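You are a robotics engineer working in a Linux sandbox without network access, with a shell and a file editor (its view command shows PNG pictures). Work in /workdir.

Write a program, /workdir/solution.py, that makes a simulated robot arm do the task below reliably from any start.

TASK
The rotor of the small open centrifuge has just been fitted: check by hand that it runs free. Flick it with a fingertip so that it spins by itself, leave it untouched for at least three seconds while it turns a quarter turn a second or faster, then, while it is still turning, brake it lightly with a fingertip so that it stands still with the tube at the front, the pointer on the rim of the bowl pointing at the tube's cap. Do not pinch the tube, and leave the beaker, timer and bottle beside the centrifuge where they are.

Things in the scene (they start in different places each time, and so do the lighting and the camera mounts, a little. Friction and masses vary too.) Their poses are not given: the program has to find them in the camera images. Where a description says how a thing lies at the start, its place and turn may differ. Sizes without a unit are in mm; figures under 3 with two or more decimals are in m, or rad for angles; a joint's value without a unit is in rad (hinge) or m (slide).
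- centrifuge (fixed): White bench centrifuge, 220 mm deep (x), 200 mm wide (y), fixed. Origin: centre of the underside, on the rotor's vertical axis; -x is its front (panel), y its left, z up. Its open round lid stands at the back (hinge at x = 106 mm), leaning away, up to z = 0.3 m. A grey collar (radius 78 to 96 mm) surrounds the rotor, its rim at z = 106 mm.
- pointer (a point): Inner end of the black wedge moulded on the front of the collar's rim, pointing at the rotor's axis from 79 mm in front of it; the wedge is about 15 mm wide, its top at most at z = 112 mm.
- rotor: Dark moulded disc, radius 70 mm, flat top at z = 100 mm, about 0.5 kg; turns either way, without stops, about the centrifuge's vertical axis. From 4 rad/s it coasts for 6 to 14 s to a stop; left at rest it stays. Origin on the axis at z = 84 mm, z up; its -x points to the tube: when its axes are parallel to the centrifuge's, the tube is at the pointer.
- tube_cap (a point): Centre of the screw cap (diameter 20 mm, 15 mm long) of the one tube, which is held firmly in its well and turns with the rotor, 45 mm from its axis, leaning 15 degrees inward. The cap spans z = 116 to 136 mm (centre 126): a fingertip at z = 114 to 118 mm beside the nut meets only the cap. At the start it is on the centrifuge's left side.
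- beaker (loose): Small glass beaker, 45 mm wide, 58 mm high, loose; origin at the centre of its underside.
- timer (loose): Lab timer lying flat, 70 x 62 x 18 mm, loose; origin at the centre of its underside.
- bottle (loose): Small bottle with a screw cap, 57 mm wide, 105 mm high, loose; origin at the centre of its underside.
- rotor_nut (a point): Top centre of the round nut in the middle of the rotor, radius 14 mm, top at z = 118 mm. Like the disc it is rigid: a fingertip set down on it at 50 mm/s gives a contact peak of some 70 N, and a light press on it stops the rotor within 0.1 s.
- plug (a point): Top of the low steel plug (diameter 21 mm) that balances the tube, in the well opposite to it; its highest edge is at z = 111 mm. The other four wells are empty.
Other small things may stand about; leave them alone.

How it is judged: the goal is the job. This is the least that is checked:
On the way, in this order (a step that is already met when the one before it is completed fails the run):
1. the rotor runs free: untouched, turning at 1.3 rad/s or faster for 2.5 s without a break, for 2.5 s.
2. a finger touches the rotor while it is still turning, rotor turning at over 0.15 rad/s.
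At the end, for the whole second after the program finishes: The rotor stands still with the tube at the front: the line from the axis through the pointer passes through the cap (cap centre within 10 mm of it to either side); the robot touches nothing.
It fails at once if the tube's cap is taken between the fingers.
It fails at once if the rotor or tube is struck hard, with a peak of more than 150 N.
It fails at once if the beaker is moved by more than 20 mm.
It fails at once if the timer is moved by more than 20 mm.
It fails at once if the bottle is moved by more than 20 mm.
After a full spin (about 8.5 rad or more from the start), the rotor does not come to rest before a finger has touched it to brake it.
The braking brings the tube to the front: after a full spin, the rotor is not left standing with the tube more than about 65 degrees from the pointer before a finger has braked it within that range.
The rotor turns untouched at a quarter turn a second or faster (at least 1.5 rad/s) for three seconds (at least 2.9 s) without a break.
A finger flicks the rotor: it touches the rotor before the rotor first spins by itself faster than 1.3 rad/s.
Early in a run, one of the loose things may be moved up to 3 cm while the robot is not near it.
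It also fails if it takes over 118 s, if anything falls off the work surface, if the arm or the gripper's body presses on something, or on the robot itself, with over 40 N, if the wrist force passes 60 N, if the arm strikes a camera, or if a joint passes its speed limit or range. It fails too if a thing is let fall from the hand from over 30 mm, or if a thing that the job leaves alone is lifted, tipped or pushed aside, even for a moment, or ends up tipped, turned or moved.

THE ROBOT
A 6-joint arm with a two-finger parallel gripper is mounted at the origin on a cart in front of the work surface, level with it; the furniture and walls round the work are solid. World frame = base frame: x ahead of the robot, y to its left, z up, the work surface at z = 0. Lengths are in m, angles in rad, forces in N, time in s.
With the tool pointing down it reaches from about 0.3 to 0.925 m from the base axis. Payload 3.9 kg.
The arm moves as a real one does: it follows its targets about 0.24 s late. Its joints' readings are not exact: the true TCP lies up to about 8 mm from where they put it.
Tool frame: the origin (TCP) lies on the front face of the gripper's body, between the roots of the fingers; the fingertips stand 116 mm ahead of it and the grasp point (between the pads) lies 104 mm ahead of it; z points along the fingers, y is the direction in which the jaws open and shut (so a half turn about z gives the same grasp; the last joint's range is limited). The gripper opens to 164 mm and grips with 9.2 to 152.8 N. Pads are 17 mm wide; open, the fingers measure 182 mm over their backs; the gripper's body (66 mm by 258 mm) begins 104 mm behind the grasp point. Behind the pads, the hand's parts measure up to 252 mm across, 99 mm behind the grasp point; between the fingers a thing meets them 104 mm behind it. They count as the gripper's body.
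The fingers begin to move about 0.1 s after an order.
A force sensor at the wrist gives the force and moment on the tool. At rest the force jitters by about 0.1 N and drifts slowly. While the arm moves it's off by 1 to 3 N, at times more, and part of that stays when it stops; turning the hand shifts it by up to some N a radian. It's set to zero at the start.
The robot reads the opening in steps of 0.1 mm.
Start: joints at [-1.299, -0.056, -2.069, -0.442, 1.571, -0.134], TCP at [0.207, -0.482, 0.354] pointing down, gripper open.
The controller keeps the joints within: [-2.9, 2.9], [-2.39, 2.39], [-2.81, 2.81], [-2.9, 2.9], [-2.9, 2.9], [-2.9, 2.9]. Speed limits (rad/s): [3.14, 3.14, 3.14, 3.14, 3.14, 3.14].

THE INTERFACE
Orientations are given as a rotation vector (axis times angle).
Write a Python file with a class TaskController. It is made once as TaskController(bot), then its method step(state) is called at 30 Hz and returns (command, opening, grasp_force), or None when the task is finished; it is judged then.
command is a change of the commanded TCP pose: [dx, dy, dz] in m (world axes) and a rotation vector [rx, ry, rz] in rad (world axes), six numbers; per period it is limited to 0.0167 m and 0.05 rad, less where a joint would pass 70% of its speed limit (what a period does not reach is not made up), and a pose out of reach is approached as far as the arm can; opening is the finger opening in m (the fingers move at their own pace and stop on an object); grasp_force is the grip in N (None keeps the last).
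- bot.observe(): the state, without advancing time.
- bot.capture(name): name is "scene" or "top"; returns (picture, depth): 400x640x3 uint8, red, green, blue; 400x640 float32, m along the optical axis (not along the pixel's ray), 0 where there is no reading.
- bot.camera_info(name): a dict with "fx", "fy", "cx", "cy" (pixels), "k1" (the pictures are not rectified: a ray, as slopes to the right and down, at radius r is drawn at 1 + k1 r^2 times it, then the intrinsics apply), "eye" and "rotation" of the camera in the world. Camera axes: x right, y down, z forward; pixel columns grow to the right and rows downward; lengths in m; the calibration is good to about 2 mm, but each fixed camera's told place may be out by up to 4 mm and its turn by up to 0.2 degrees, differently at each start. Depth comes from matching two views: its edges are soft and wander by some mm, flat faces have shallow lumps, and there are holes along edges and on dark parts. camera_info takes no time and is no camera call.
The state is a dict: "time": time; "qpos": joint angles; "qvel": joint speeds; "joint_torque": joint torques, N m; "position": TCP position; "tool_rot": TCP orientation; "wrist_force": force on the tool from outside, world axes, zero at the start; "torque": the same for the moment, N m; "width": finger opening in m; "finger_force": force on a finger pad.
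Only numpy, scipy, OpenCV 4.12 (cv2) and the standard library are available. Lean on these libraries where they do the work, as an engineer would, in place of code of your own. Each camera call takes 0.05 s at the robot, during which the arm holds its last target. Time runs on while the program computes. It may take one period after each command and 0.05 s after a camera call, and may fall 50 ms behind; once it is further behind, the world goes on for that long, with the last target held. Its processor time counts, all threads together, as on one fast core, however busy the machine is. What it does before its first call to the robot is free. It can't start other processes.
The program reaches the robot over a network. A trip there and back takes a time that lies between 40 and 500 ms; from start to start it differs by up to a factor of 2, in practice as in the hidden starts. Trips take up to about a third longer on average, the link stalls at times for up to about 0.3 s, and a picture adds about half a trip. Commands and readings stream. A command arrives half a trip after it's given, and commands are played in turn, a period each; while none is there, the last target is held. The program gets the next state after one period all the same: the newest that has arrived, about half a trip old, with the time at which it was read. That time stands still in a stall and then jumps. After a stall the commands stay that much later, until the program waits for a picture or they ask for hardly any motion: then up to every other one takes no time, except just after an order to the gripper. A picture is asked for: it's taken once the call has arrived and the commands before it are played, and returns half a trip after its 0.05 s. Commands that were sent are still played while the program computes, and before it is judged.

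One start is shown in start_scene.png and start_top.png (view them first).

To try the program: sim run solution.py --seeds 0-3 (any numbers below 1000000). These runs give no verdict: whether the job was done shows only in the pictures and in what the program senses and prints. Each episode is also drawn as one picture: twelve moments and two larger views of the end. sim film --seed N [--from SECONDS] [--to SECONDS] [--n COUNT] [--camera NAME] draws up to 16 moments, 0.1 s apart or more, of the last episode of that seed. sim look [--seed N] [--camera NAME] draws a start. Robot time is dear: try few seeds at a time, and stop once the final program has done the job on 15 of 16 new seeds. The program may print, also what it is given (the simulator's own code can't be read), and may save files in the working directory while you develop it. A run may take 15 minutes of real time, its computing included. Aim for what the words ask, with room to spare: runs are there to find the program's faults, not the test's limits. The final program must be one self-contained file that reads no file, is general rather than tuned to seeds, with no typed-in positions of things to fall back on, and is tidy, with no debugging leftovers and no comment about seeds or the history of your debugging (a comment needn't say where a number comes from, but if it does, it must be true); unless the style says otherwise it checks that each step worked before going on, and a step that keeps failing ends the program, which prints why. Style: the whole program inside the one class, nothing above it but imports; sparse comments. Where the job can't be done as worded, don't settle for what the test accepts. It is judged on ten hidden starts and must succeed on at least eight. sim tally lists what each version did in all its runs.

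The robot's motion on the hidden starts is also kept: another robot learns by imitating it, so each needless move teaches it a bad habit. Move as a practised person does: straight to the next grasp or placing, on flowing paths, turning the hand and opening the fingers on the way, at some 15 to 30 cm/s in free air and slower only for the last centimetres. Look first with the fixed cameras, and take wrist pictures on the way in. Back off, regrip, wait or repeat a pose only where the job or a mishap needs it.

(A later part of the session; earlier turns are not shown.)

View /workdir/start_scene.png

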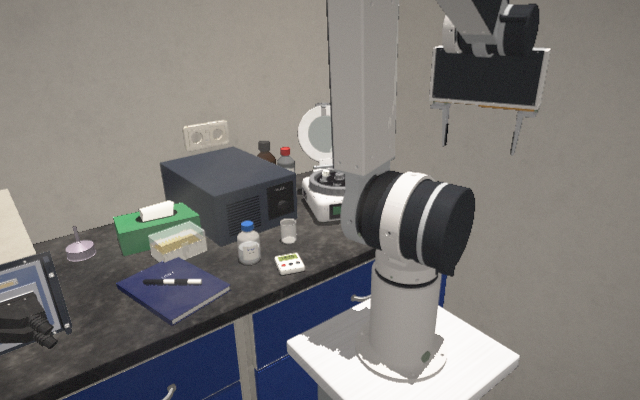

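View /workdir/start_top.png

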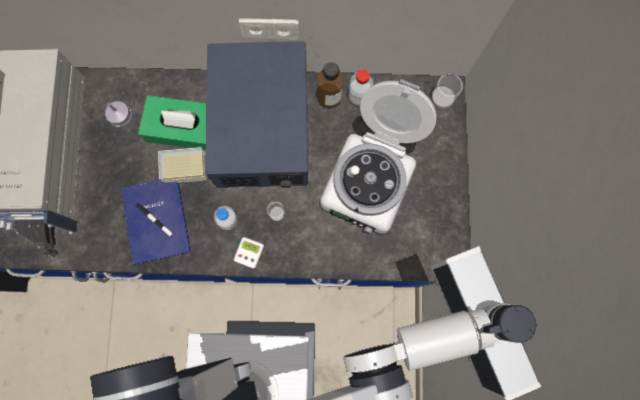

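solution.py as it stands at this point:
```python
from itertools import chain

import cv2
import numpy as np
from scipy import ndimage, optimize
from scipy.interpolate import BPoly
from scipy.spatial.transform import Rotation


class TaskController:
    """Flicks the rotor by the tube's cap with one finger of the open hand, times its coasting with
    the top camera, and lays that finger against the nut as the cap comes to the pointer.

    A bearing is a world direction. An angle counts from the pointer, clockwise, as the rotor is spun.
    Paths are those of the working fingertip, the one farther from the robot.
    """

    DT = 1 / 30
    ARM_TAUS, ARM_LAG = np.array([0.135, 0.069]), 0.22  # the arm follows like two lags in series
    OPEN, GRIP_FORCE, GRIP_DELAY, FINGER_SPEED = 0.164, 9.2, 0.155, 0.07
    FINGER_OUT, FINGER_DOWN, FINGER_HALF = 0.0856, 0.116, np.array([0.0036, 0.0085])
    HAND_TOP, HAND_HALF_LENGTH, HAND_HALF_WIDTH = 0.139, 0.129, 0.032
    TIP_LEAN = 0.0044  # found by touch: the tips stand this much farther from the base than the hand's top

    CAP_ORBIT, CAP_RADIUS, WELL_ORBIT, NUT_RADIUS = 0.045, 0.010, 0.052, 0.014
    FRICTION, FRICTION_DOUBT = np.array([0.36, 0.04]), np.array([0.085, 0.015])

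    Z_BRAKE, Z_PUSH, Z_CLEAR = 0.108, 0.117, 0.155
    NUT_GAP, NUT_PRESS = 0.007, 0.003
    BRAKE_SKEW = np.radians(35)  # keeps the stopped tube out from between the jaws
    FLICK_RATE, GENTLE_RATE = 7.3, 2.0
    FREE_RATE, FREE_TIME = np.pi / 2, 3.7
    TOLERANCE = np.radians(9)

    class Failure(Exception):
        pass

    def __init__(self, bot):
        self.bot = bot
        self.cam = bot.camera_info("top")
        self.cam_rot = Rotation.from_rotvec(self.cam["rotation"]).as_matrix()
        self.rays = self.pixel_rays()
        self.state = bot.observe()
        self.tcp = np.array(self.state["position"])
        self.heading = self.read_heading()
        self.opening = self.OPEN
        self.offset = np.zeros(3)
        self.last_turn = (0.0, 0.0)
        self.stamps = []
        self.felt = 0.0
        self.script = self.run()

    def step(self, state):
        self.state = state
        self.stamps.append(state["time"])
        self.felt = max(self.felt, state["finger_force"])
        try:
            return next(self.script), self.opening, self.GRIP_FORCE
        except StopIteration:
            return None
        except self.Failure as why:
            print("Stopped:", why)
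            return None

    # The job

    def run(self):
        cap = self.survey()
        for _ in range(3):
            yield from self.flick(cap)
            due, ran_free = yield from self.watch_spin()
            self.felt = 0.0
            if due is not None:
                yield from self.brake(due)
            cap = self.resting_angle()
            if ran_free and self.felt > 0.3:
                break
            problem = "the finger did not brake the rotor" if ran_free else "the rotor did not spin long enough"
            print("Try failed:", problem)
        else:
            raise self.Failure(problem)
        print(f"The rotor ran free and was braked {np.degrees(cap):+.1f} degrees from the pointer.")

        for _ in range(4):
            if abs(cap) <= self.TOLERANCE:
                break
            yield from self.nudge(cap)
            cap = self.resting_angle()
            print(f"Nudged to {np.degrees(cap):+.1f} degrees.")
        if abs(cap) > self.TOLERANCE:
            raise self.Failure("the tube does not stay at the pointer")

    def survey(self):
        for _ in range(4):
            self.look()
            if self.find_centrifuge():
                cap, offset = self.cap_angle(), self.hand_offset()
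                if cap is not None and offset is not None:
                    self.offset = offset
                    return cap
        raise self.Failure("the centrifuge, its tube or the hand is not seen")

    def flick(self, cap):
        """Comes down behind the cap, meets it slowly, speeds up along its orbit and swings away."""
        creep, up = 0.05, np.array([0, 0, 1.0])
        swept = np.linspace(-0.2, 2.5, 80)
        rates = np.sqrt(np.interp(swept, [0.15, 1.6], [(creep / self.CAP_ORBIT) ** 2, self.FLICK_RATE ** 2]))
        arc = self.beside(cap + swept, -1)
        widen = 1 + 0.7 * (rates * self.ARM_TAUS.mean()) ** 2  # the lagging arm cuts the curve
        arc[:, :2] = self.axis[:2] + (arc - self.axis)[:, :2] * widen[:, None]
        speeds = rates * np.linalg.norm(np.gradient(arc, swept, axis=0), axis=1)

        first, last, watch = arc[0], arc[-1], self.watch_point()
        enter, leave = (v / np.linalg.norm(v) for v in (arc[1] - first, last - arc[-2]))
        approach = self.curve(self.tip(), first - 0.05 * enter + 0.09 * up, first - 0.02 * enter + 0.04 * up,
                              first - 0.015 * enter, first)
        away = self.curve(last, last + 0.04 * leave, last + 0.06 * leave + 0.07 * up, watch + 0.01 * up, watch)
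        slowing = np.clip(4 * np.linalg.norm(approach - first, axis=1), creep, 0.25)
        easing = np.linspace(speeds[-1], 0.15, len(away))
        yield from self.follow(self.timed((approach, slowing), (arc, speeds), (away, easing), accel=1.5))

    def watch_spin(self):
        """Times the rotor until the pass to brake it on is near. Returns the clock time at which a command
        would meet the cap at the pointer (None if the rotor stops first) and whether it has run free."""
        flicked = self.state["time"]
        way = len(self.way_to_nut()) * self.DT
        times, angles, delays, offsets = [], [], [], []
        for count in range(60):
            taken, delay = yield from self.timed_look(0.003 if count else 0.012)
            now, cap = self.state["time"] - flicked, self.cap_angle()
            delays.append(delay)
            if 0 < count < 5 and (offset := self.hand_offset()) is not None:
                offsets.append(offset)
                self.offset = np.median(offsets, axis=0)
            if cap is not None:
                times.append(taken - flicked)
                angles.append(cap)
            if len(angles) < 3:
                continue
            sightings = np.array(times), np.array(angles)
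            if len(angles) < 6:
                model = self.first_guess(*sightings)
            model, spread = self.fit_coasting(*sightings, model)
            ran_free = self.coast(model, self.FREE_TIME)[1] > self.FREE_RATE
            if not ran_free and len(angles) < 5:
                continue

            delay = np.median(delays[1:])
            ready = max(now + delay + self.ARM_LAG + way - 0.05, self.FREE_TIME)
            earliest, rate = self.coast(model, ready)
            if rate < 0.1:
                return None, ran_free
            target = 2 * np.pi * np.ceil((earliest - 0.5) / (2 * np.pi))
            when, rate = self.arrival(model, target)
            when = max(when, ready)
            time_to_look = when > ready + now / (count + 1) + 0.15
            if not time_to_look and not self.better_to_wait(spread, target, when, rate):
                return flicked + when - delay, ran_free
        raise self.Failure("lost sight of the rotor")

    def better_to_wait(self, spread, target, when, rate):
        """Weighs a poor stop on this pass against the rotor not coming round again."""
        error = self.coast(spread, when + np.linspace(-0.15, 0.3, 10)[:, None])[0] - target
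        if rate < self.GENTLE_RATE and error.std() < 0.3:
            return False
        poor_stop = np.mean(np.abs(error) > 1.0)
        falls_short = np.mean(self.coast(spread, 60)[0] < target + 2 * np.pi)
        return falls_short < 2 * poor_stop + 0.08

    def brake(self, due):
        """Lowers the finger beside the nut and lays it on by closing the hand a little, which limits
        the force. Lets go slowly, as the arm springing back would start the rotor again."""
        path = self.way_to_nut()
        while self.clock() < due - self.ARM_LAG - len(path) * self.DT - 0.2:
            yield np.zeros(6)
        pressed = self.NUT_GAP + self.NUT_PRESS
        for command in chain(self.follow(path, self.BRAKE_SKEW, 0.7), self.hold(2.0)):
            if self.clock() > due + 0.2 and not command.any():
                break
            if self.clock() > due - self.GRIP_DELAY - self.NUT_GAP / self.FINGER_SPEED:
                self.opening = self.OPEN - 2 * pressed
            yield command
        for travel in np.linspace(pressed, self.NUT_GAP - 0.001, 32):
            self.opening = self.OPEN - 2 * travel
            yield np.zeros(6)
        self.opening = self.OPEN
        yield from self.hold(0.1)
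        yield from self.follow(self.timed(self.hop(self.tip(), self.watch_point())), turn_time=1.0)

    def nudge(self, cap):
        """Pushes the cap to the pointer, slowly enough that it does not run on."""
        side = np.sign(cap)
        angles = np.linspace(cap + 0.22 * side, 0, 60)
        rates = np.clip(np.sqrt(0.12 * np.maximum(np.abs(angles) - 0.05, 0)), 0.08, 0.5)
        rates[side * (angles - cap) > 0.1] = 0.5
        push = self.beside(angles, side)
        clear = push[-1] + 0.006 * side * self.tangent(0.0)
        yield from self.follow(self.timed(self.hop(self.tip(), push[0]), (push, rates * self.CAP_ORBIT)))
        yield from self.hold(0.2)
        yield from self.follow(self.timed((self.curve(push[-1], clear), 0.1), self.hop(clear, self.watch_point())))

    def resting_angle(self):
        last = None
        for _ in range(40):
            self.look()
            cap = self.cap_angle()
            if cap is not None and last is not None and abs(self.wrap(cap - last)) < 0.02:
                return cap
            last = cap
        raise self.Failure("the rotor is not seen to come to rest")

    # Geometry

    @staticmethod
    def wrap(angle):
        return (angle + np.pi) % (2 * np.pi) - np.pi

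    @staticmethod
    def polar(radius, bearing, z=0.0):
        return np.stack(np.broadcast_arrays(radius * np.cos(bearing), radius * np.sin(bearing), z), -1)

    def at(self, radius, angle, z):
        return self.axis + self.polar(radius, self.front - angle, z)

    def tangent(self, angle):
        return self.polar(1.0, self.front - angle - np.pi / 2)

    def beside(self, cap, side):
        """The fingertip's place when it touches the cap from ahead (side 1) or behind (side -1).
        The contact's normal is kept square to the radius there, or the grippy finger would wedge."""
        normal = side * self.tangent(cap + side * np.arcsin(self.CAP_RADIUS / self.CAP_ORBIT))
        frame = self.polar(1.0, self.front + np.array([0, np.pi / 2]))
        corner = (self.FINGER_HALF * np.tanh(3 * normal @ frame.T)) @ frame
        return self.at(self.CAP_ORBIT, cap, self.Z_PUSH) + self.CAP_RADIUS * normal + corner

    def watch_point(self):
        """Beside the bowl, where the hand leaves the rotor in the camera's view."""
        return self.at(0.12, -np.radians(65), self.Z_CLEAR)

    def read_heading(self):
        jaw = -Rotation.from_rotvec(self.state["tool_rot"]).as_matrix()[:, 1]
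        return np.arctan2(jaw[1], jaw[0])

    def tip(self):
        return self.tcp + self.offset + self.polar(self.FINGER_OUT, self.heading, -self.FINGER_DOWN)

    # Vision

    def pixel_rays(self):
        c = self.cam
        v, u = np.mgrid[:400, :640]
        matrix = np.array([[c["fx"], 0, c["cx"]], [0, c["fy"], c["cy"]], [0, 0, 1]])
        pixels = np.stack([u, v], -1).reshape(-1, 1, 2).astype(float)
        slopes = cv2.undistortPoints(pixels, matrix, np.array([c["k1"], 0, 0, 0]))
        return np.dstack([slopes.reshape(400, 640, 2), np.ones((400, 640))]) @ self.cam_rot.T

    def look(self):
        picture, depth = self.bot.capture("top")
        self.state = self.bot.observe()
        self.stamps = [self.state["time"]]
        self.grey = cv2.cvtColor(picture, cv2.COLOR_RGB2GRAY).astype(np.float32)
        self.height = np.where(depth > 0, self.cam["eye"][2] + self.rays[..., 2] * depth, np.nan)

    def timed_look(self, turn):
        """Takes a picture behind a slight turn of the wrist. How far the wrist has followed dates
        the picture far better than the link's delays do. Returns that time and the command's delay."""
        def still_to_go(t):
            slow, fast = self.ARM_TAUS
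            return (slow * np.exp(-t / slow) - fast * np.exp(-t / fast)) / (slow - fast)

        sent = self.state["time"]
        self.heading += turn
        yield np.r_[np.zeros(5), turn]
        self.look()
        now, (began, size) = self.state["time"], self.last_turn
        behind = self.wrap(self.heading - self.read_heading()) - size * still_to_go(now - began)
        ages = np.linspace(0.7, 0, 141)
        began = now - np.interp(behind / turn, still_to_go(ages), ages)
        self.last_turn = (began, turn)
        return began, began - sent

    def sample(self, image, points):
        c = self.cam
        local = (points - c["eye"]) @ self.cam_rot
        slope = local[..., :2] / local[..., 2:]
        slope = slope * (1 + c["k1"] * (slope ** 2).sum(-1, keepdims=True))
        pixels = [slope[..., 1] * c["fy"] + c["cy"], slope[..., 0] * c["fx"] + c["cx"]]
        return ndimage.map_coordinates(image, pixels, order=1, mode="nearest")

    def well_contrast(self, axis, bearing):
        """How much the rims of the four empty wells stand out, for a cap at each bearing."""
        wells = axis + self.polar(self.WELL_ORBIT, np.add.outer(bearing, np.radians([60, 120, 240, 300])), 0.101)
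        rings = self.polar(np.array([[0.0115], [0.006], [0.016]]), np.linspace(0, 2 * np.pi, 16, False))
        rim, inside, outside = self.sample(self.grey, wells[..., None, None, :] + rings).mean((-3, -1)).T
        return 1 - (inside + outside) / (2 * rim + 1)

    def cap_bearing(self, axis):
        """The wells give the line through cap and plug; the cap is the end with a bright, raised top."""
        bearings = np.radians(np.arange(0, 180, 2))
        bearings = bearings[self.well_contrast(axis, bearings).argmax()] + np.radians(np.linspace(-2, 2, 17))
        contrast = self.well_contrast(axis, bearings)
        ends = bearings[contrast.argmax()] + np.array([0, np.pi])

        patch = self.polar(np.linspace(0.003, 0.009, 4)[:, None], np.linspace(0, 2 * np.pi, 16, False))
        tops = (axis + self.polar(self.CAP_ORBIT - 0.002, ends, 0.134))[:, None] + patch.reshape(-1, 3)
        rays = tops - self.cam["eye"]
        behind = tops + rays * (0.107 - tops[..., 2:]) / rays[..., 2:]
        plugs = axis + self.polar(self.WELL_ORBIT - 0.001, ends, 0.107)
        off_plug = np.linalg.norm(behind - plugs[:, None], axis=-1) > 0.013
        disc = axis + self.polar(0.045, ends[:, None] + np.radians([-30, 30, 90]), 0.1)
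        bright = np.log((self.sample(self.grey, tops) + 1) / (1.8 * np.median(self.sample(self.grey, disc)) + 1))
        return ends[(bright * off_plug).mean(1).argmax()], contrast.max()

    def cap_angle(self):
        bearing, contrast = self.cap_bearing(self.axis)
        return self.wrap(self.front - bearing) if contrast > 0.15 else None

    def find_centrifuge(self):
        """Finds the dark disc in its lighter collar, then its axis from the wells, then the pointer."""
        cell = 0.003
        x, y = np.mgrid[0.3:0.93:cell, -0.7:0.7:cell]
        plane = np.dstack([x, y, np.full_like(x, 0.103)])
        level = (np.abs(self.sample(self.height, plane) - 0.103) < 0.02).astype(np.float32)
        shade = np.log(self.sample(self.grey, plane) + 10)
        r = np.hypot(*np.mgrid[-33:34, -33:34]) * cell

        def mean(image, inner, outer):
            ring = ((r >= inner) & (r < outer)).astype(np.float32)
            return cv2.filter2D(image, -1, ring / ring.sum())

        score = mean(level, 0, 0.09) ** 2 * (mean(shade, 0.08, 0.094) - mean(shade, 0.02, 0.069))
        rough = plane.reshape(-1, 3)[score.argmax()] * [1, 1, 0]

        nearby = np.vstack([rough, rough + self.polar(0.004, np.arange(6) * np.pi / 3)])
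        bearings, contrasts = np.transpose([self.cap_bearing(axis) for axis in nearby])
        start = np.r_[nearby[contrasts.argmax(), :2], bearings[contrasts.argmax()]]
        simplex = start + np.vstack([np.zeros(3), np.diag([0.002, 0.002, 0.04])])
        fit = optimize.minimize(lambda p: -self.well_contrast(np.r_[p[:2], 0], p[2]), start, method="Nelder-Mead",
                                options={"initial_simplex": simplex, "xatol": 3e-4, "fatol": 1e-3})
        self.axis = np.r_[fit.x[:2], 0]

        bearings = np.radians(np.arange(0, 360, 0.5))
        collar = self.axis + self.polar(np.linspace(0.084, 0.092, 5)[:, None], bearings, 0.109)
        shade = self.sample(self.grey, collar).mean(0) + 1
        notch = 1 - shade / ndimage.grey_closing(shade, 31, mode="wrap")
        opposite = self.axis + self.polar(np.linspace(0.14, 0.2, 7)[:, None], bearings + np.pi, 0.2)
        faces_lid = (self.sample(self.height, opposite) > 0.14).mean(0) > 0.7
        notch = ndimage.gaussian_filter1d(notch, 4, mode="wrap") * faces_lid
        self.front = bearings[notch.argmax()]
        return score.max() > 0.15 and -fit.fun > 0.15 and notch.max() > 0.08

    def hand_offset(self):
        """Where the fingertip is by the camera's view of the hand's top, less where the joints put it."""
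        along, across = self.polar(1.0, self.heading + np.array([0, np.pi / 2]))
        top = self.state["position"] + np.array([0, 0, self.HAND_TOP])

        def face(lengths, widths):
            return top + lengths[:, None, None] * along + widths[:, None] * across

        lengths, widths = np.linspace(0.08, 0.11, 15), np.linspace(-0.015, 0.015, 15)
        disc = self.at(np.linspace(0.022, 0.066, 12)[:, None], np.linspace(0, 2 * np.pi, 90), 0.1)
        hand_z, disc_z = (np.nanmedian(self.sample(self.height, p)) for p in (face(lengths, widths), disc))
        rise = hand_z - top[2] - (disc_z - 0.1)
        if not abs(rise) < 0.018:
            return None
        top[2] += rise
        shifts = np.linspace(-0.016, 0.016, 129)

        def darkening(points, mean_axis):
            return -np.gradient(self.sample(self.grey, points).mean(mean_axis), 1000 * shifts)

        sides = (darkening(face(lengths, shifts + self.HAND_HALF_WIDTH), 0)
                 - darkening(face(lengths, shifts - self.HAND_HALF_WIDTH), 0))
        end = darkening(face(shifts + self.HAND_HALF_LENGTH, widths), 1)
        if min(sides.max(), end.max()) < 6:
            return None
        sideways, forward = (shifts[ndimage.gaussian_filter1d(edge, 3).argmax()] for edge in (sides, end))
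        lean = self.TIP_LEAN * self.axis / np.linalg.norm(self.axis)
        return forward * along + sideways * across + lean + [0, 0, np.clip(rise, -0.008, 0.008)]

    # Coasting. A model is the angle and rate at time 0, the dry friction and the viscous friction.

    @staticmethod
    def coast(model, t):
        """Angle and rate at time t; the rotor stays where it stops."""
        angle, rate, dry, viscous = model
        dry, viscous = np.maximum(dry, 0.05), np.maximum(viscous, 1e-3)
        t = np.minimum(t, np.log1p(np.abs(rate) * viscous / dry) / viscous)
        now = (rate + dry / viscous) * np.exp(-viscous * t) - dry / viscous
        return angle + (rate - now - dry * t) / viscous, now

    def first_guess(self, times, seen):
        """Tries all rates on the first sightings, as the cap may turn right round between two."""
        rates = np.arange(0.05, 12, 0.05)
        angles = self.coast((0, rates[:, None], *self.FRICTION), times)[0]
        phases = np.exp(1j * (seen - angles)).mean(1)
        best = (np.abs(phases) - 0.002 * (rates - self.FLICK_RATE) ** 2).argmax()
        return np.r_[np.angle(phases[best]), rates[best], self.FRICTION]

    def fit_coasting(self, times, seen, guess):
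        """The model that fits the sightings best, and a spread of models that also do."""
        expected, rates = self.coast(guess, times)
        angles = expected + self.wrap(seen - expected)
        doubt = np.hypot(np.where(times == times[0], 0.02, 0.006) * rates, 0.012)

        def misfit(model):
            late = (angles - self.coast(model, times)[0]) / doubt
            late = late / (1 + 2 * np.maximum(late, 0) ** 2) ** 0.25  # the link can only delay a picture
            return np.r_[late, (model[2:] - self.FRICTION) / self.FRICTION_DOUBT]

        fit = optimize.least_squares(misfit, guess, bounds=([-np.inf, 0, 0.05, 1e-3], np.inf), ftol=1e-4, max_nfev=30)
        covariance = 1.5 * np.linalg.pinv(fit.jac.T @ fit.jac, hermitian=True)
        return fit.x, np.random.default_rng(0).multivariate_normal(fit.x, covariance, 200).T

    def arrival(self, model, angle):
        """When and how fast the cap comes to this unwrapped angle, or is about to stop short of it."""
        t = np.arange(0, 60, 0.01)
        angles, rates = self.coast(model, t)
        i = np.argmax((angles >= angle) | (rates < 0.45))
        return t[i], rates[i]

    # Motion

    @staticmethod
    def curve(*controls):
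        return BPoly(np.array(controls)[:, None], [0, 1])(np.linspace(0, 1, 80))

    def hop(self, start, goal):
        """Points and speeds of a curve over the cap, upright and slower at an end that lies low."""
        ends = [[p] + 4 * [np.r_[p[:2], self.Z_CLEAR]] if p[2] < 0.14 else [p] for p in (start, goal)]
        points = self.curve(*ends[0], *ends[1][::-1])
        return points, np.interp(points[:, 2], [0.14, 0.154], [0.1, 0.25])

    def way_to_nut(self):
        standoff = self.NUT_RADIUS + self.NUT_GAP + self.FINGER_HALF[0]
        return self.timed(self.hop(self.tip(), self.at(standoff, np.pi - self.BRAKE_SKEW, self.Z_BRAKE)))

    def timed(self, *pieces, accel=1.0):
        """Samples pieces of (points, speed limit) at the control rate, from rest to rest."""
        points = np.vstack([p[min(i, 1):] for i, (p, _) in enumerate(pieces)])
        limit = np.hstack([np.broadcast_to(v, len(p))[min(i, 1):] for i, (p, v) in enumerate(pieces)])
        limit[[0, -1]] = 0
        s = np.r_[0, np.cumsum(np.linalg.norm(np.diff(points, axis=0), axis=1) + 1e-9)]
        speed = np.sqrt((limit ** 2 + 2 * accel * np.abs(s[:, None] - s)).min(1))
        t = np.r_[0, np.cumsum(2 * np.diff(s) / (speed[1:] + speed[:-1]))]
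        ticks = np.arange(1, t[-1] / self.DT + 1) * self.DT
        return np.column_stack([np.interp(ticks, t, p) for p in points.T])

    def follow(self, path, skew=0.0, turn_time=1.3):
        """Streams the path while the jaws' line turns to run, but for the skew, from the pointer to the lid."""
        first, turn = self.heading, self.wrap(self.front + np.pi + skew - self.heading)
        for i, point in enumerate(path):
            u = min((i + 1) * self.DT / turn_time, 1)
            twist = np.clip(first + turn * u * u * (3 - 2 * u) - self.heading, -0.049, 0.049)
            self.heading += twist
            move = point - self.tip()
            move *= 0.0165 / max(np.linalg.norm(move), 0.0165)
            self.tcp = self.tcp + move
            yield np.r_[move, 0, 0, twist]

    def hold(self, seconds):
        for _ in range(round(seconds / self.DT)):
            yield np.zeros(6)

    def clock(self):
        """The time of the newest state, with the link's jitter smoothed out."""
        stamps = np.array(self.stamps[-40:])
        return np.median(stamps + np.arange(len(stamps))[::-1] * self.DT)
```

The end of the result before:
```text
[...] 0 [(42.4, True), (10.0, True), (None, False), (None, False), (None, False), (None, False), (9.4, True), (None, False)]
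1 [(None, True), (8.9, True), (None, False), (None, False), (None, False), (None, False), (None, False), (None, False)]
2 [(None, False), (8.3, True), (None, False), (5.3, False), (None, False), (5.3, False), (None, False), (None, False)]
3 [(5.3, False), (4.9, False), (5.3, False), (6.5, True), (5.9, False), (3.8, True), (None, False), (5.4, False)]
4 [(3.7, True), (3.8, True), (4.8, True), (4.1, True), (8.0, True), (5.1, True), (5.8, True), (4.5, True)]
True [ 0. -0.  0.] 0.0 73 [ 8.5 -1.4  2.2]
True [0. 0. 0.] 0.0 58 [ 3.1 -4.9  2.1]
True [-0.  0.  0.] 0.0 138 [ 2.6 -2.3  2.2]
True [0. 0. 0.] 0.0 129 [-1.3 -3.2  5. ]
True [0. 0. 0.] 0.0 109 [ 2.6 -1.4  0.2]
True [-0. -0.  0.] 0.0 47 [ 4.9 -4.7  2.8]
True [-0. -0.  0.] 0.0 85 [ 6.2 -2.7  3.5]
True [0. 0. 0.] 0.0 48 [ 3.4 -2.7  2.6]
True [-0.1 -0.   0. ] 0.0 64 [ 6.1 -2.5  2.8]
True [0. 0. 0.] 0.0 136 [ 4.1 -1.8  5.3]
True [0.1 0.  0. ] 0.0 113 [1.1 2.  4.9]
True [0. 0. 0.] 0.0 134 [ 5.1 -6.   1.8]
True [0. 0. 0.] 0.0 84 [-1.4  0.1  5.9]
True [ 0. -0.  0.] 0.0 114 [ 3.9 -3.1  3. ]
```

```bash
cd /workdir; python3 - <<'E'
s=open('solution.py').read()
a="            sightings = np.array(times), np.array(angles)\n"
s=s.replace(a,"            if np.abs(self.wrap(np.diff(angles[-3:]))).max() < 0.02:\n                return None, False\n"+a)
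open('solution.py','w').write(s)
E
sim run solution.py --seeds 100-105
```

```text
seed 100: ran (18.96 s, 0.17 s of it while the program computed)
  peaks (forces smoothed over 0.04 s; joint_speed as a share of its limit): {'wrist_N': 15.38, 'joint_speed': 0.54}
  printed:
    The rotor ran free and was braked -3.5 degrees from the pointer.
seed 101: ran (18.48 s, 0.32 s of it while the program computed)
  peaks (forces smoothed over 0.04 s; joint_speed as a share of its limit): {'wrist_N': 10.61, 'joint_speed': 0.44}
  printed:
    The rotor ran free and was braked -2.2 degrees from the pointer.
seed 102: ran (23.25 s, 0.33 s of it while the program computed)
  peaks (forces smoothed over 0.04 s; joint_speed as a share of its limit): {'wrist_N': 7.73, 'joint_speed': 0.51}
  printed:
    The rotor ran free and was braked -10.2 degrees from the pointer.
    Nudged to +0.2 degrees.
seed 103: ran (22.82 s, 0.28 s of it while the program computed)
  peaks (forces smoothed over 0.04 s; joint_speed as a share of its limit): {'wrist_N': 7.12, 'joint_speed': 0.33}
  printed:
    The rotor ran free and was braked -14.7 degrees from the pointer.
    Nudged to -0.0 degrees.
seed 104: ran (17.41 s, 0.08 s of it while the program computed)
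  peaks (forces smoothed over 0.04 s; joint_speed as a share of its limit): {'wrist_N': 11.88, 'joint_speed': 0.56}
  printed:
    The rotor ran free and was braked -3.0 degrees from the pointer.
seed 105: ran (25.42 s, 0.12 s of it while the program computed)
  peaks (forces smoothed over 0.04 s; joint_speed as a share of its limit): {'wrist_N': 9.53, 'joint_speed': 0.45}
  printed:
    The rotor ran free and was braked +10.5 degrees from the pointer.
    Nudged to +0.8 degrees.
seed 100 drawn, picture: /workdir/pics/film_30_100.png
seed 101 drawn, picture: /workdir/pics/film_30_101.png
seed 102 drawn, picture: /workdir/pics/film_30_102.png
seed 103 drawn, picture: /workdir/pics/film_30_103.png
seed 104 drawn, picture: /workdir/pics/film_30_104.png
seed 105 drawn, picture: /workdir/pics/film_30_105.png
6 run
```

View /workdir/pics/film_30_100.png

```bash
cd /workdir; sim film --seed 103 --from 2.5 --to 17 --n 16 --camera scene
```

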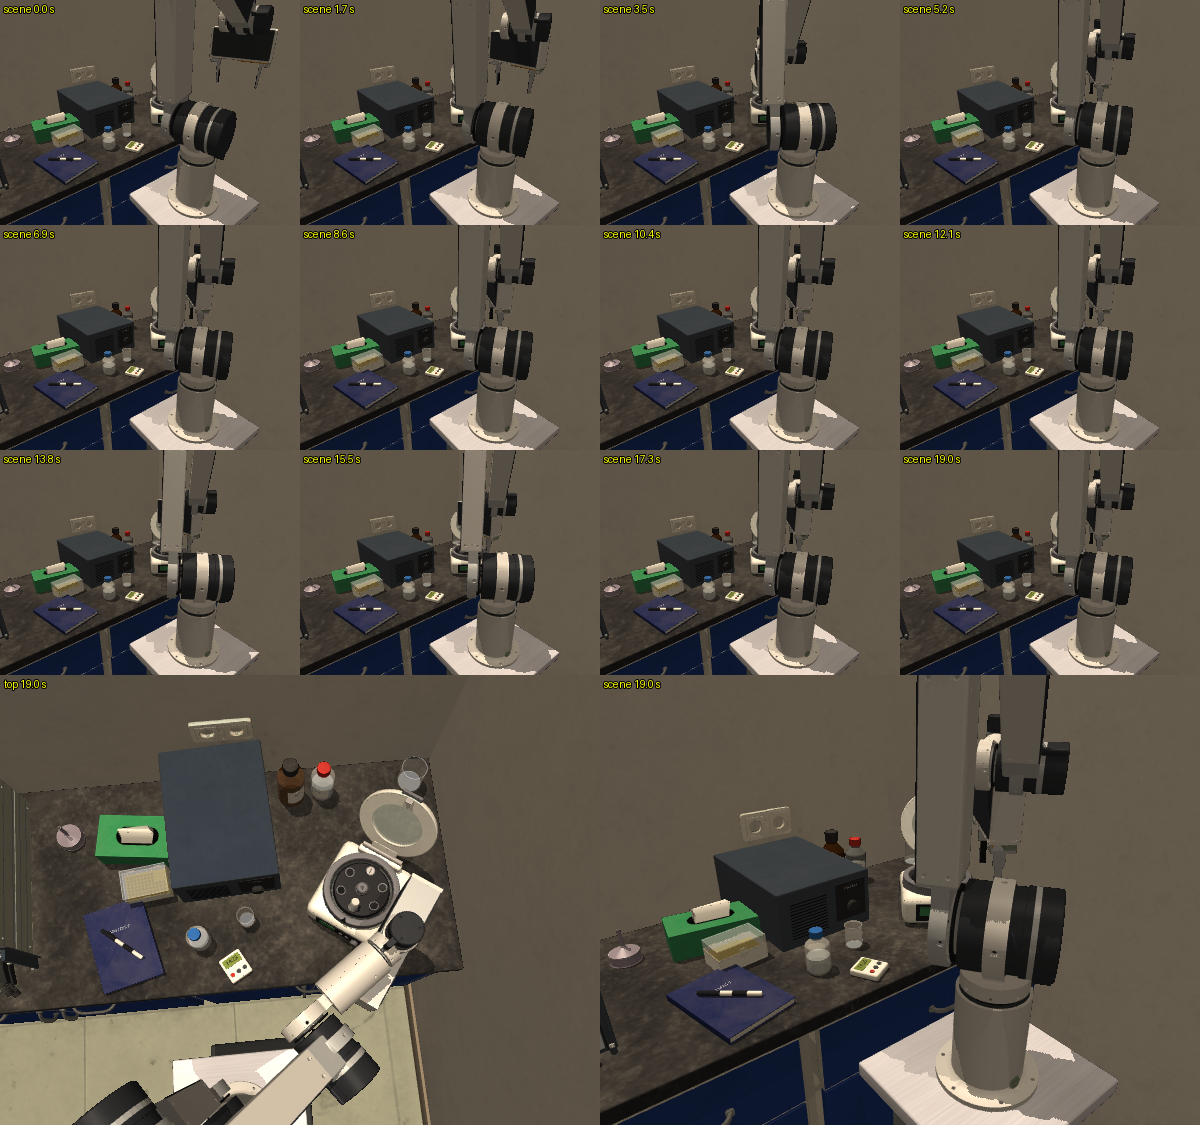

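```text
picture: /workdir/pics/part_1_103.png
```

```bash
cd /workdir; sim run solution.py --seeds 106-110 | grep -v drawn; sim run solution.py --seeds 111-115 | grep -v drawn
python3 - <<'E'
import cv2,glob,numpy as np
T=[]
for s in range(100,116):
    im=cv2.imread(sorted(glob.glob(f'pics/film_*_{s}.png'))[-1])[675:,:600]
    t=cv2.resize(im[120:320,260:460],(400,400),interpolation=cv2.INTER_CUBIC);t=cv2.convertScaleAbs(t,alpha=1.3);cv2.putText(t,str(s),(5,20),0,.7,(0,255,255),2);T.append(t)
cv2.imwrite('m.png',np.vstack([np.hstack(T[i:i+4]) for i in range(0,16,4)]))
E
```

View /workdir/m.png

```text
seed 106: ran (18.72 s, 0.21 s of it while the program computed)
  peaks (forces smoothed over 0.04 s; joint_speed as a share of its limit): {'wrist_N': 12.29, 'joint_speed': 0.42}
  printed:
    The rotor ran free and was braked -2.2 degrees from the pointer.
seed 107: ran (28.13 s, 0.2 s of it while the program computed)
  peaks (forces smoothed over 0.04 s; joint_speed as a share of its limit): {'wrist_N': 7.25, 'joint_speed': 0.43}
  printed:
    The rotor ran free and was braked -4.0 degrees from the pointer.
seed 108: ran (18.57 s, 0.21 s of it while the program computed)
  peaks (forces smoothed over 0.04 s; joint_speed as a share of its limit): {'wrist_N': 14.46, 'joint_speed': 0.47}
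  printed:
    The rotor ran free and was braked -7.0 degrees from the pointer.
seed 109: ran (23.74 s, 0.2 s of it while the program computed)
  peaks (forces smoothed over 0.04 s; joint_speed as a share of its limit): {'wrist_N': 16.79, 'joint_speed': 0.48}
  printed:
    The rotor ran free and was braked -15.0 degrees from the pointer.
    Nudged to -3.0 degrees.
seed 110: ran (22.03 s, 0.14 s of it while the program computed)
  peaks (forces smoothed over 0.04 s; joint_speed as a share of its limit): {'wrist_N': 17.94, 'joint_speed': 0.46}
  printed:
    The rotor ran free and was braked -0.7 degrees from the pointer.
5 run
seed 111: ran (20.97 s, 0.19 s of it while the program computed)
  peaks (forces smoothed over 0.04 s; joint_speed as a share of its limit): {'wrist_N': 16.72, 'joint_speed': 0.42}
  printed:
    The rotor ran free and was braked +0.3 degrees from the pointer.
seed 112: ran (22.29 s, 0.19 s of it while the program computed)
  peaks (forces smoothed over 0.04 s; joint_speed as a share of its limit): {'wrist_N': 11.42, 'joint_speed': 0.54}
  printed:
    The rotor ran free and was braked -3.0 degrees from the pointer.
seed 113: ran (21.14 s, 0.21 s of it while the program computed)
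  peaks (forces smoothed over 0.04 s; joint_speed as a share of its limit): {'wrist_N': 11.31, 'joint_speed': 0.42}
  printed:
    The rotor ran free and was braked -1.7 degrees from the pointer.
seed 114: ran (16.51 s, 0.2 s of it while the program computed)
  peaks (forces smoothed over 0.04 s; joint_speed as a share of its limit): {'wrist_N': 11.11, 'joint_speed': 0.34}
  printed:
    The rotor ran free and was braked -9.0 degrees from the pointer.
seed 115: ran (21.33 s, 0.14 s of it while the program computed)
  peaks (forces smoothed over 0.04 s; joint_speed as a share of its limit): {'wrist_N': 9.39, 'joint_speed': 0.37}
  printed:
    The rotor ran free and was braked -1.7 degrees from the pointer.
5 run
```

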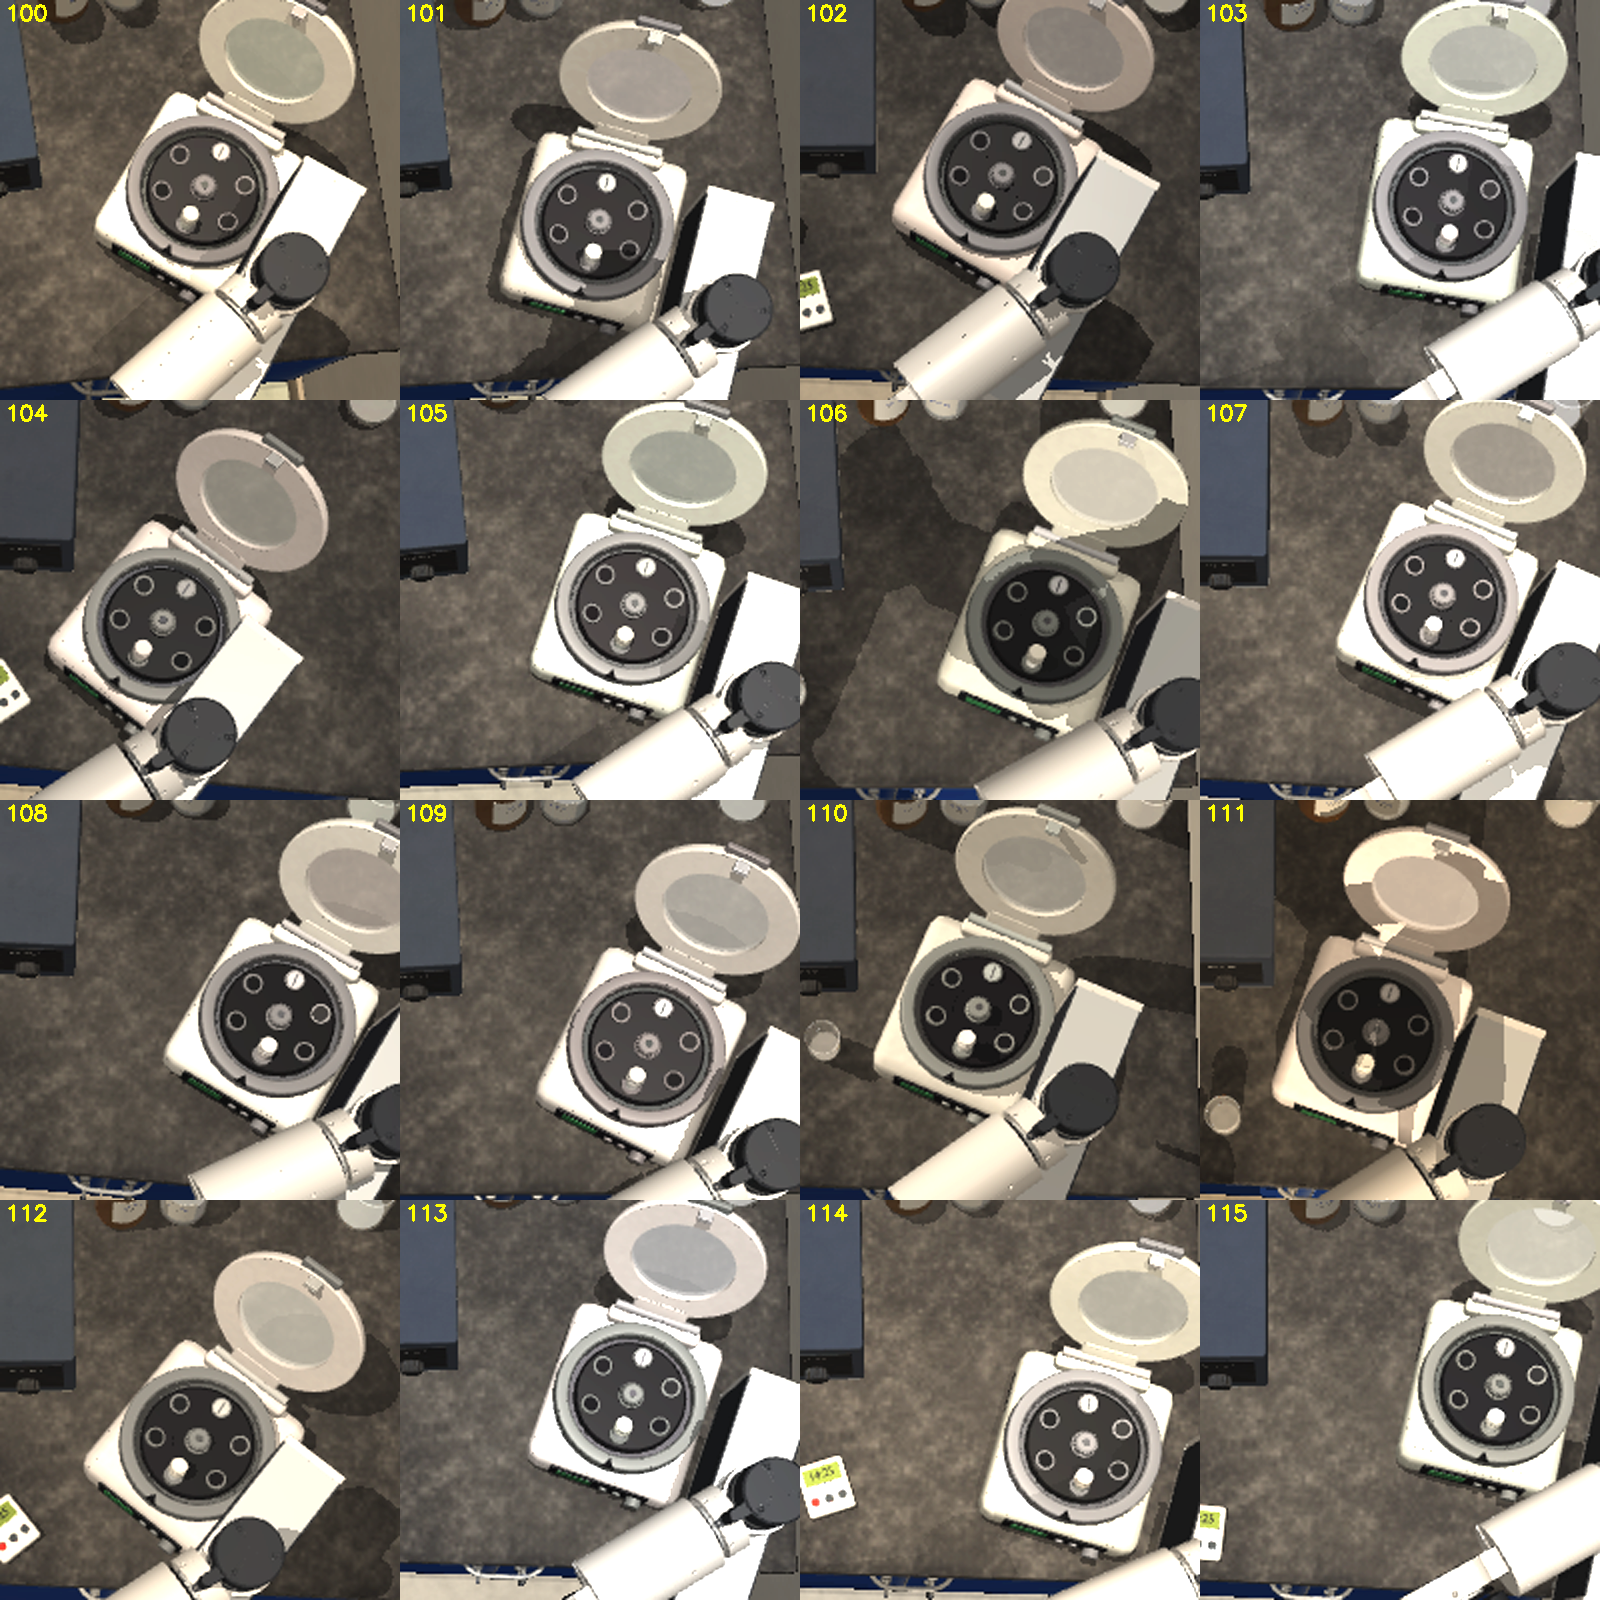

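```bash
cd /workdir; rm -rf logs __pycache__ an*.py fl*.py mc*.py dev.py exp.py hook.py off.py util.py probe.py cap0.pkl a.png m.png; sim tally | tail -8; grep -n "print\|#" solution.py; ls
```

```text
version 5, dev.py: 1 runs, on seeds 4; peak wrist force 42 N, highest fall 0 mm, largest shift of a thing to be left alone 0 mm
version 6, dev.py: 2 runs, on seeds 2-3; peak wrist force 7 N, highest fall 0 mm, largest shift of a thing to be left alone 0 mm
version 7, dev.py: 1 runs, on seeds 2; peak wrist force 25 N, highest fall 0 mm, largest shift of a thing to be left alone 0 mm
version 8, dev.py: 4 runs, on seeds 1,5-7; peak wrist force 28 N, highest fall 0 mm, largest shift of a thing to be left alone 0 mm
version 9, dev.py: 4 runs, on seeds 2-5; peak wrist force 21 N, highest fall 0 mm, largest shift of a thing to be left alone 0 mm
version 10, dev.py: 2 runs, on seeds 8-9; peak wrist force 4 N, highest fall 0 mm, largest shift of a thing to be left alone 0 mm
version 11, dev.py: 4 runs, on seeds 10-13; peak wrist force 18 N, highest fall 0 mm, largest shift of a thing to be left alone 0 mm
version 12, solution.py as it stands: 16 runs, on seeds 100-115; peak wrist force 18 N, highest fall 0 mm, largest shift of a thing to be left alone 0 mm
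19:    ARM_TAUS, ARM_LAG = np.array([0.135, 0.069]), 0.22  # the arm follows like two lags in series
23:    TIP_LEAN = 0.0044  # found by touch: the tips stand this much farther from the base than the hand's top
30:    BRAKE_SKEW = np.radians(35)  # keeps the stopped tube out from between the jaws
62:            print("Stopped:", why)
65:    # The job
79:            print("Try failed:", problem)
82:        print(f"The rotor ran free and was braked {np.degrees(cap):+.1f} degrees from the pointer.")
89:            print(f"Nudged to {np.degrees(cap):+.1f} degrees.")
109:        widen = 1 + 0.7 * (rates * self.ARM_TAUS.mean()) ** 2  # the lagging arm cuts the curve
214:    # Geometry
249:    # Vision
383:    # Coasting. A model is the angle and rate at time 0, the dry friction and the viscous friction.
410:            late = late / (1 + 2 * np.maximum(late, 0) ** 2) ** 0.25  # the link can only delay a picture
424:    # Motion
pics
solution.py
start_scene.png
start_top.png
```

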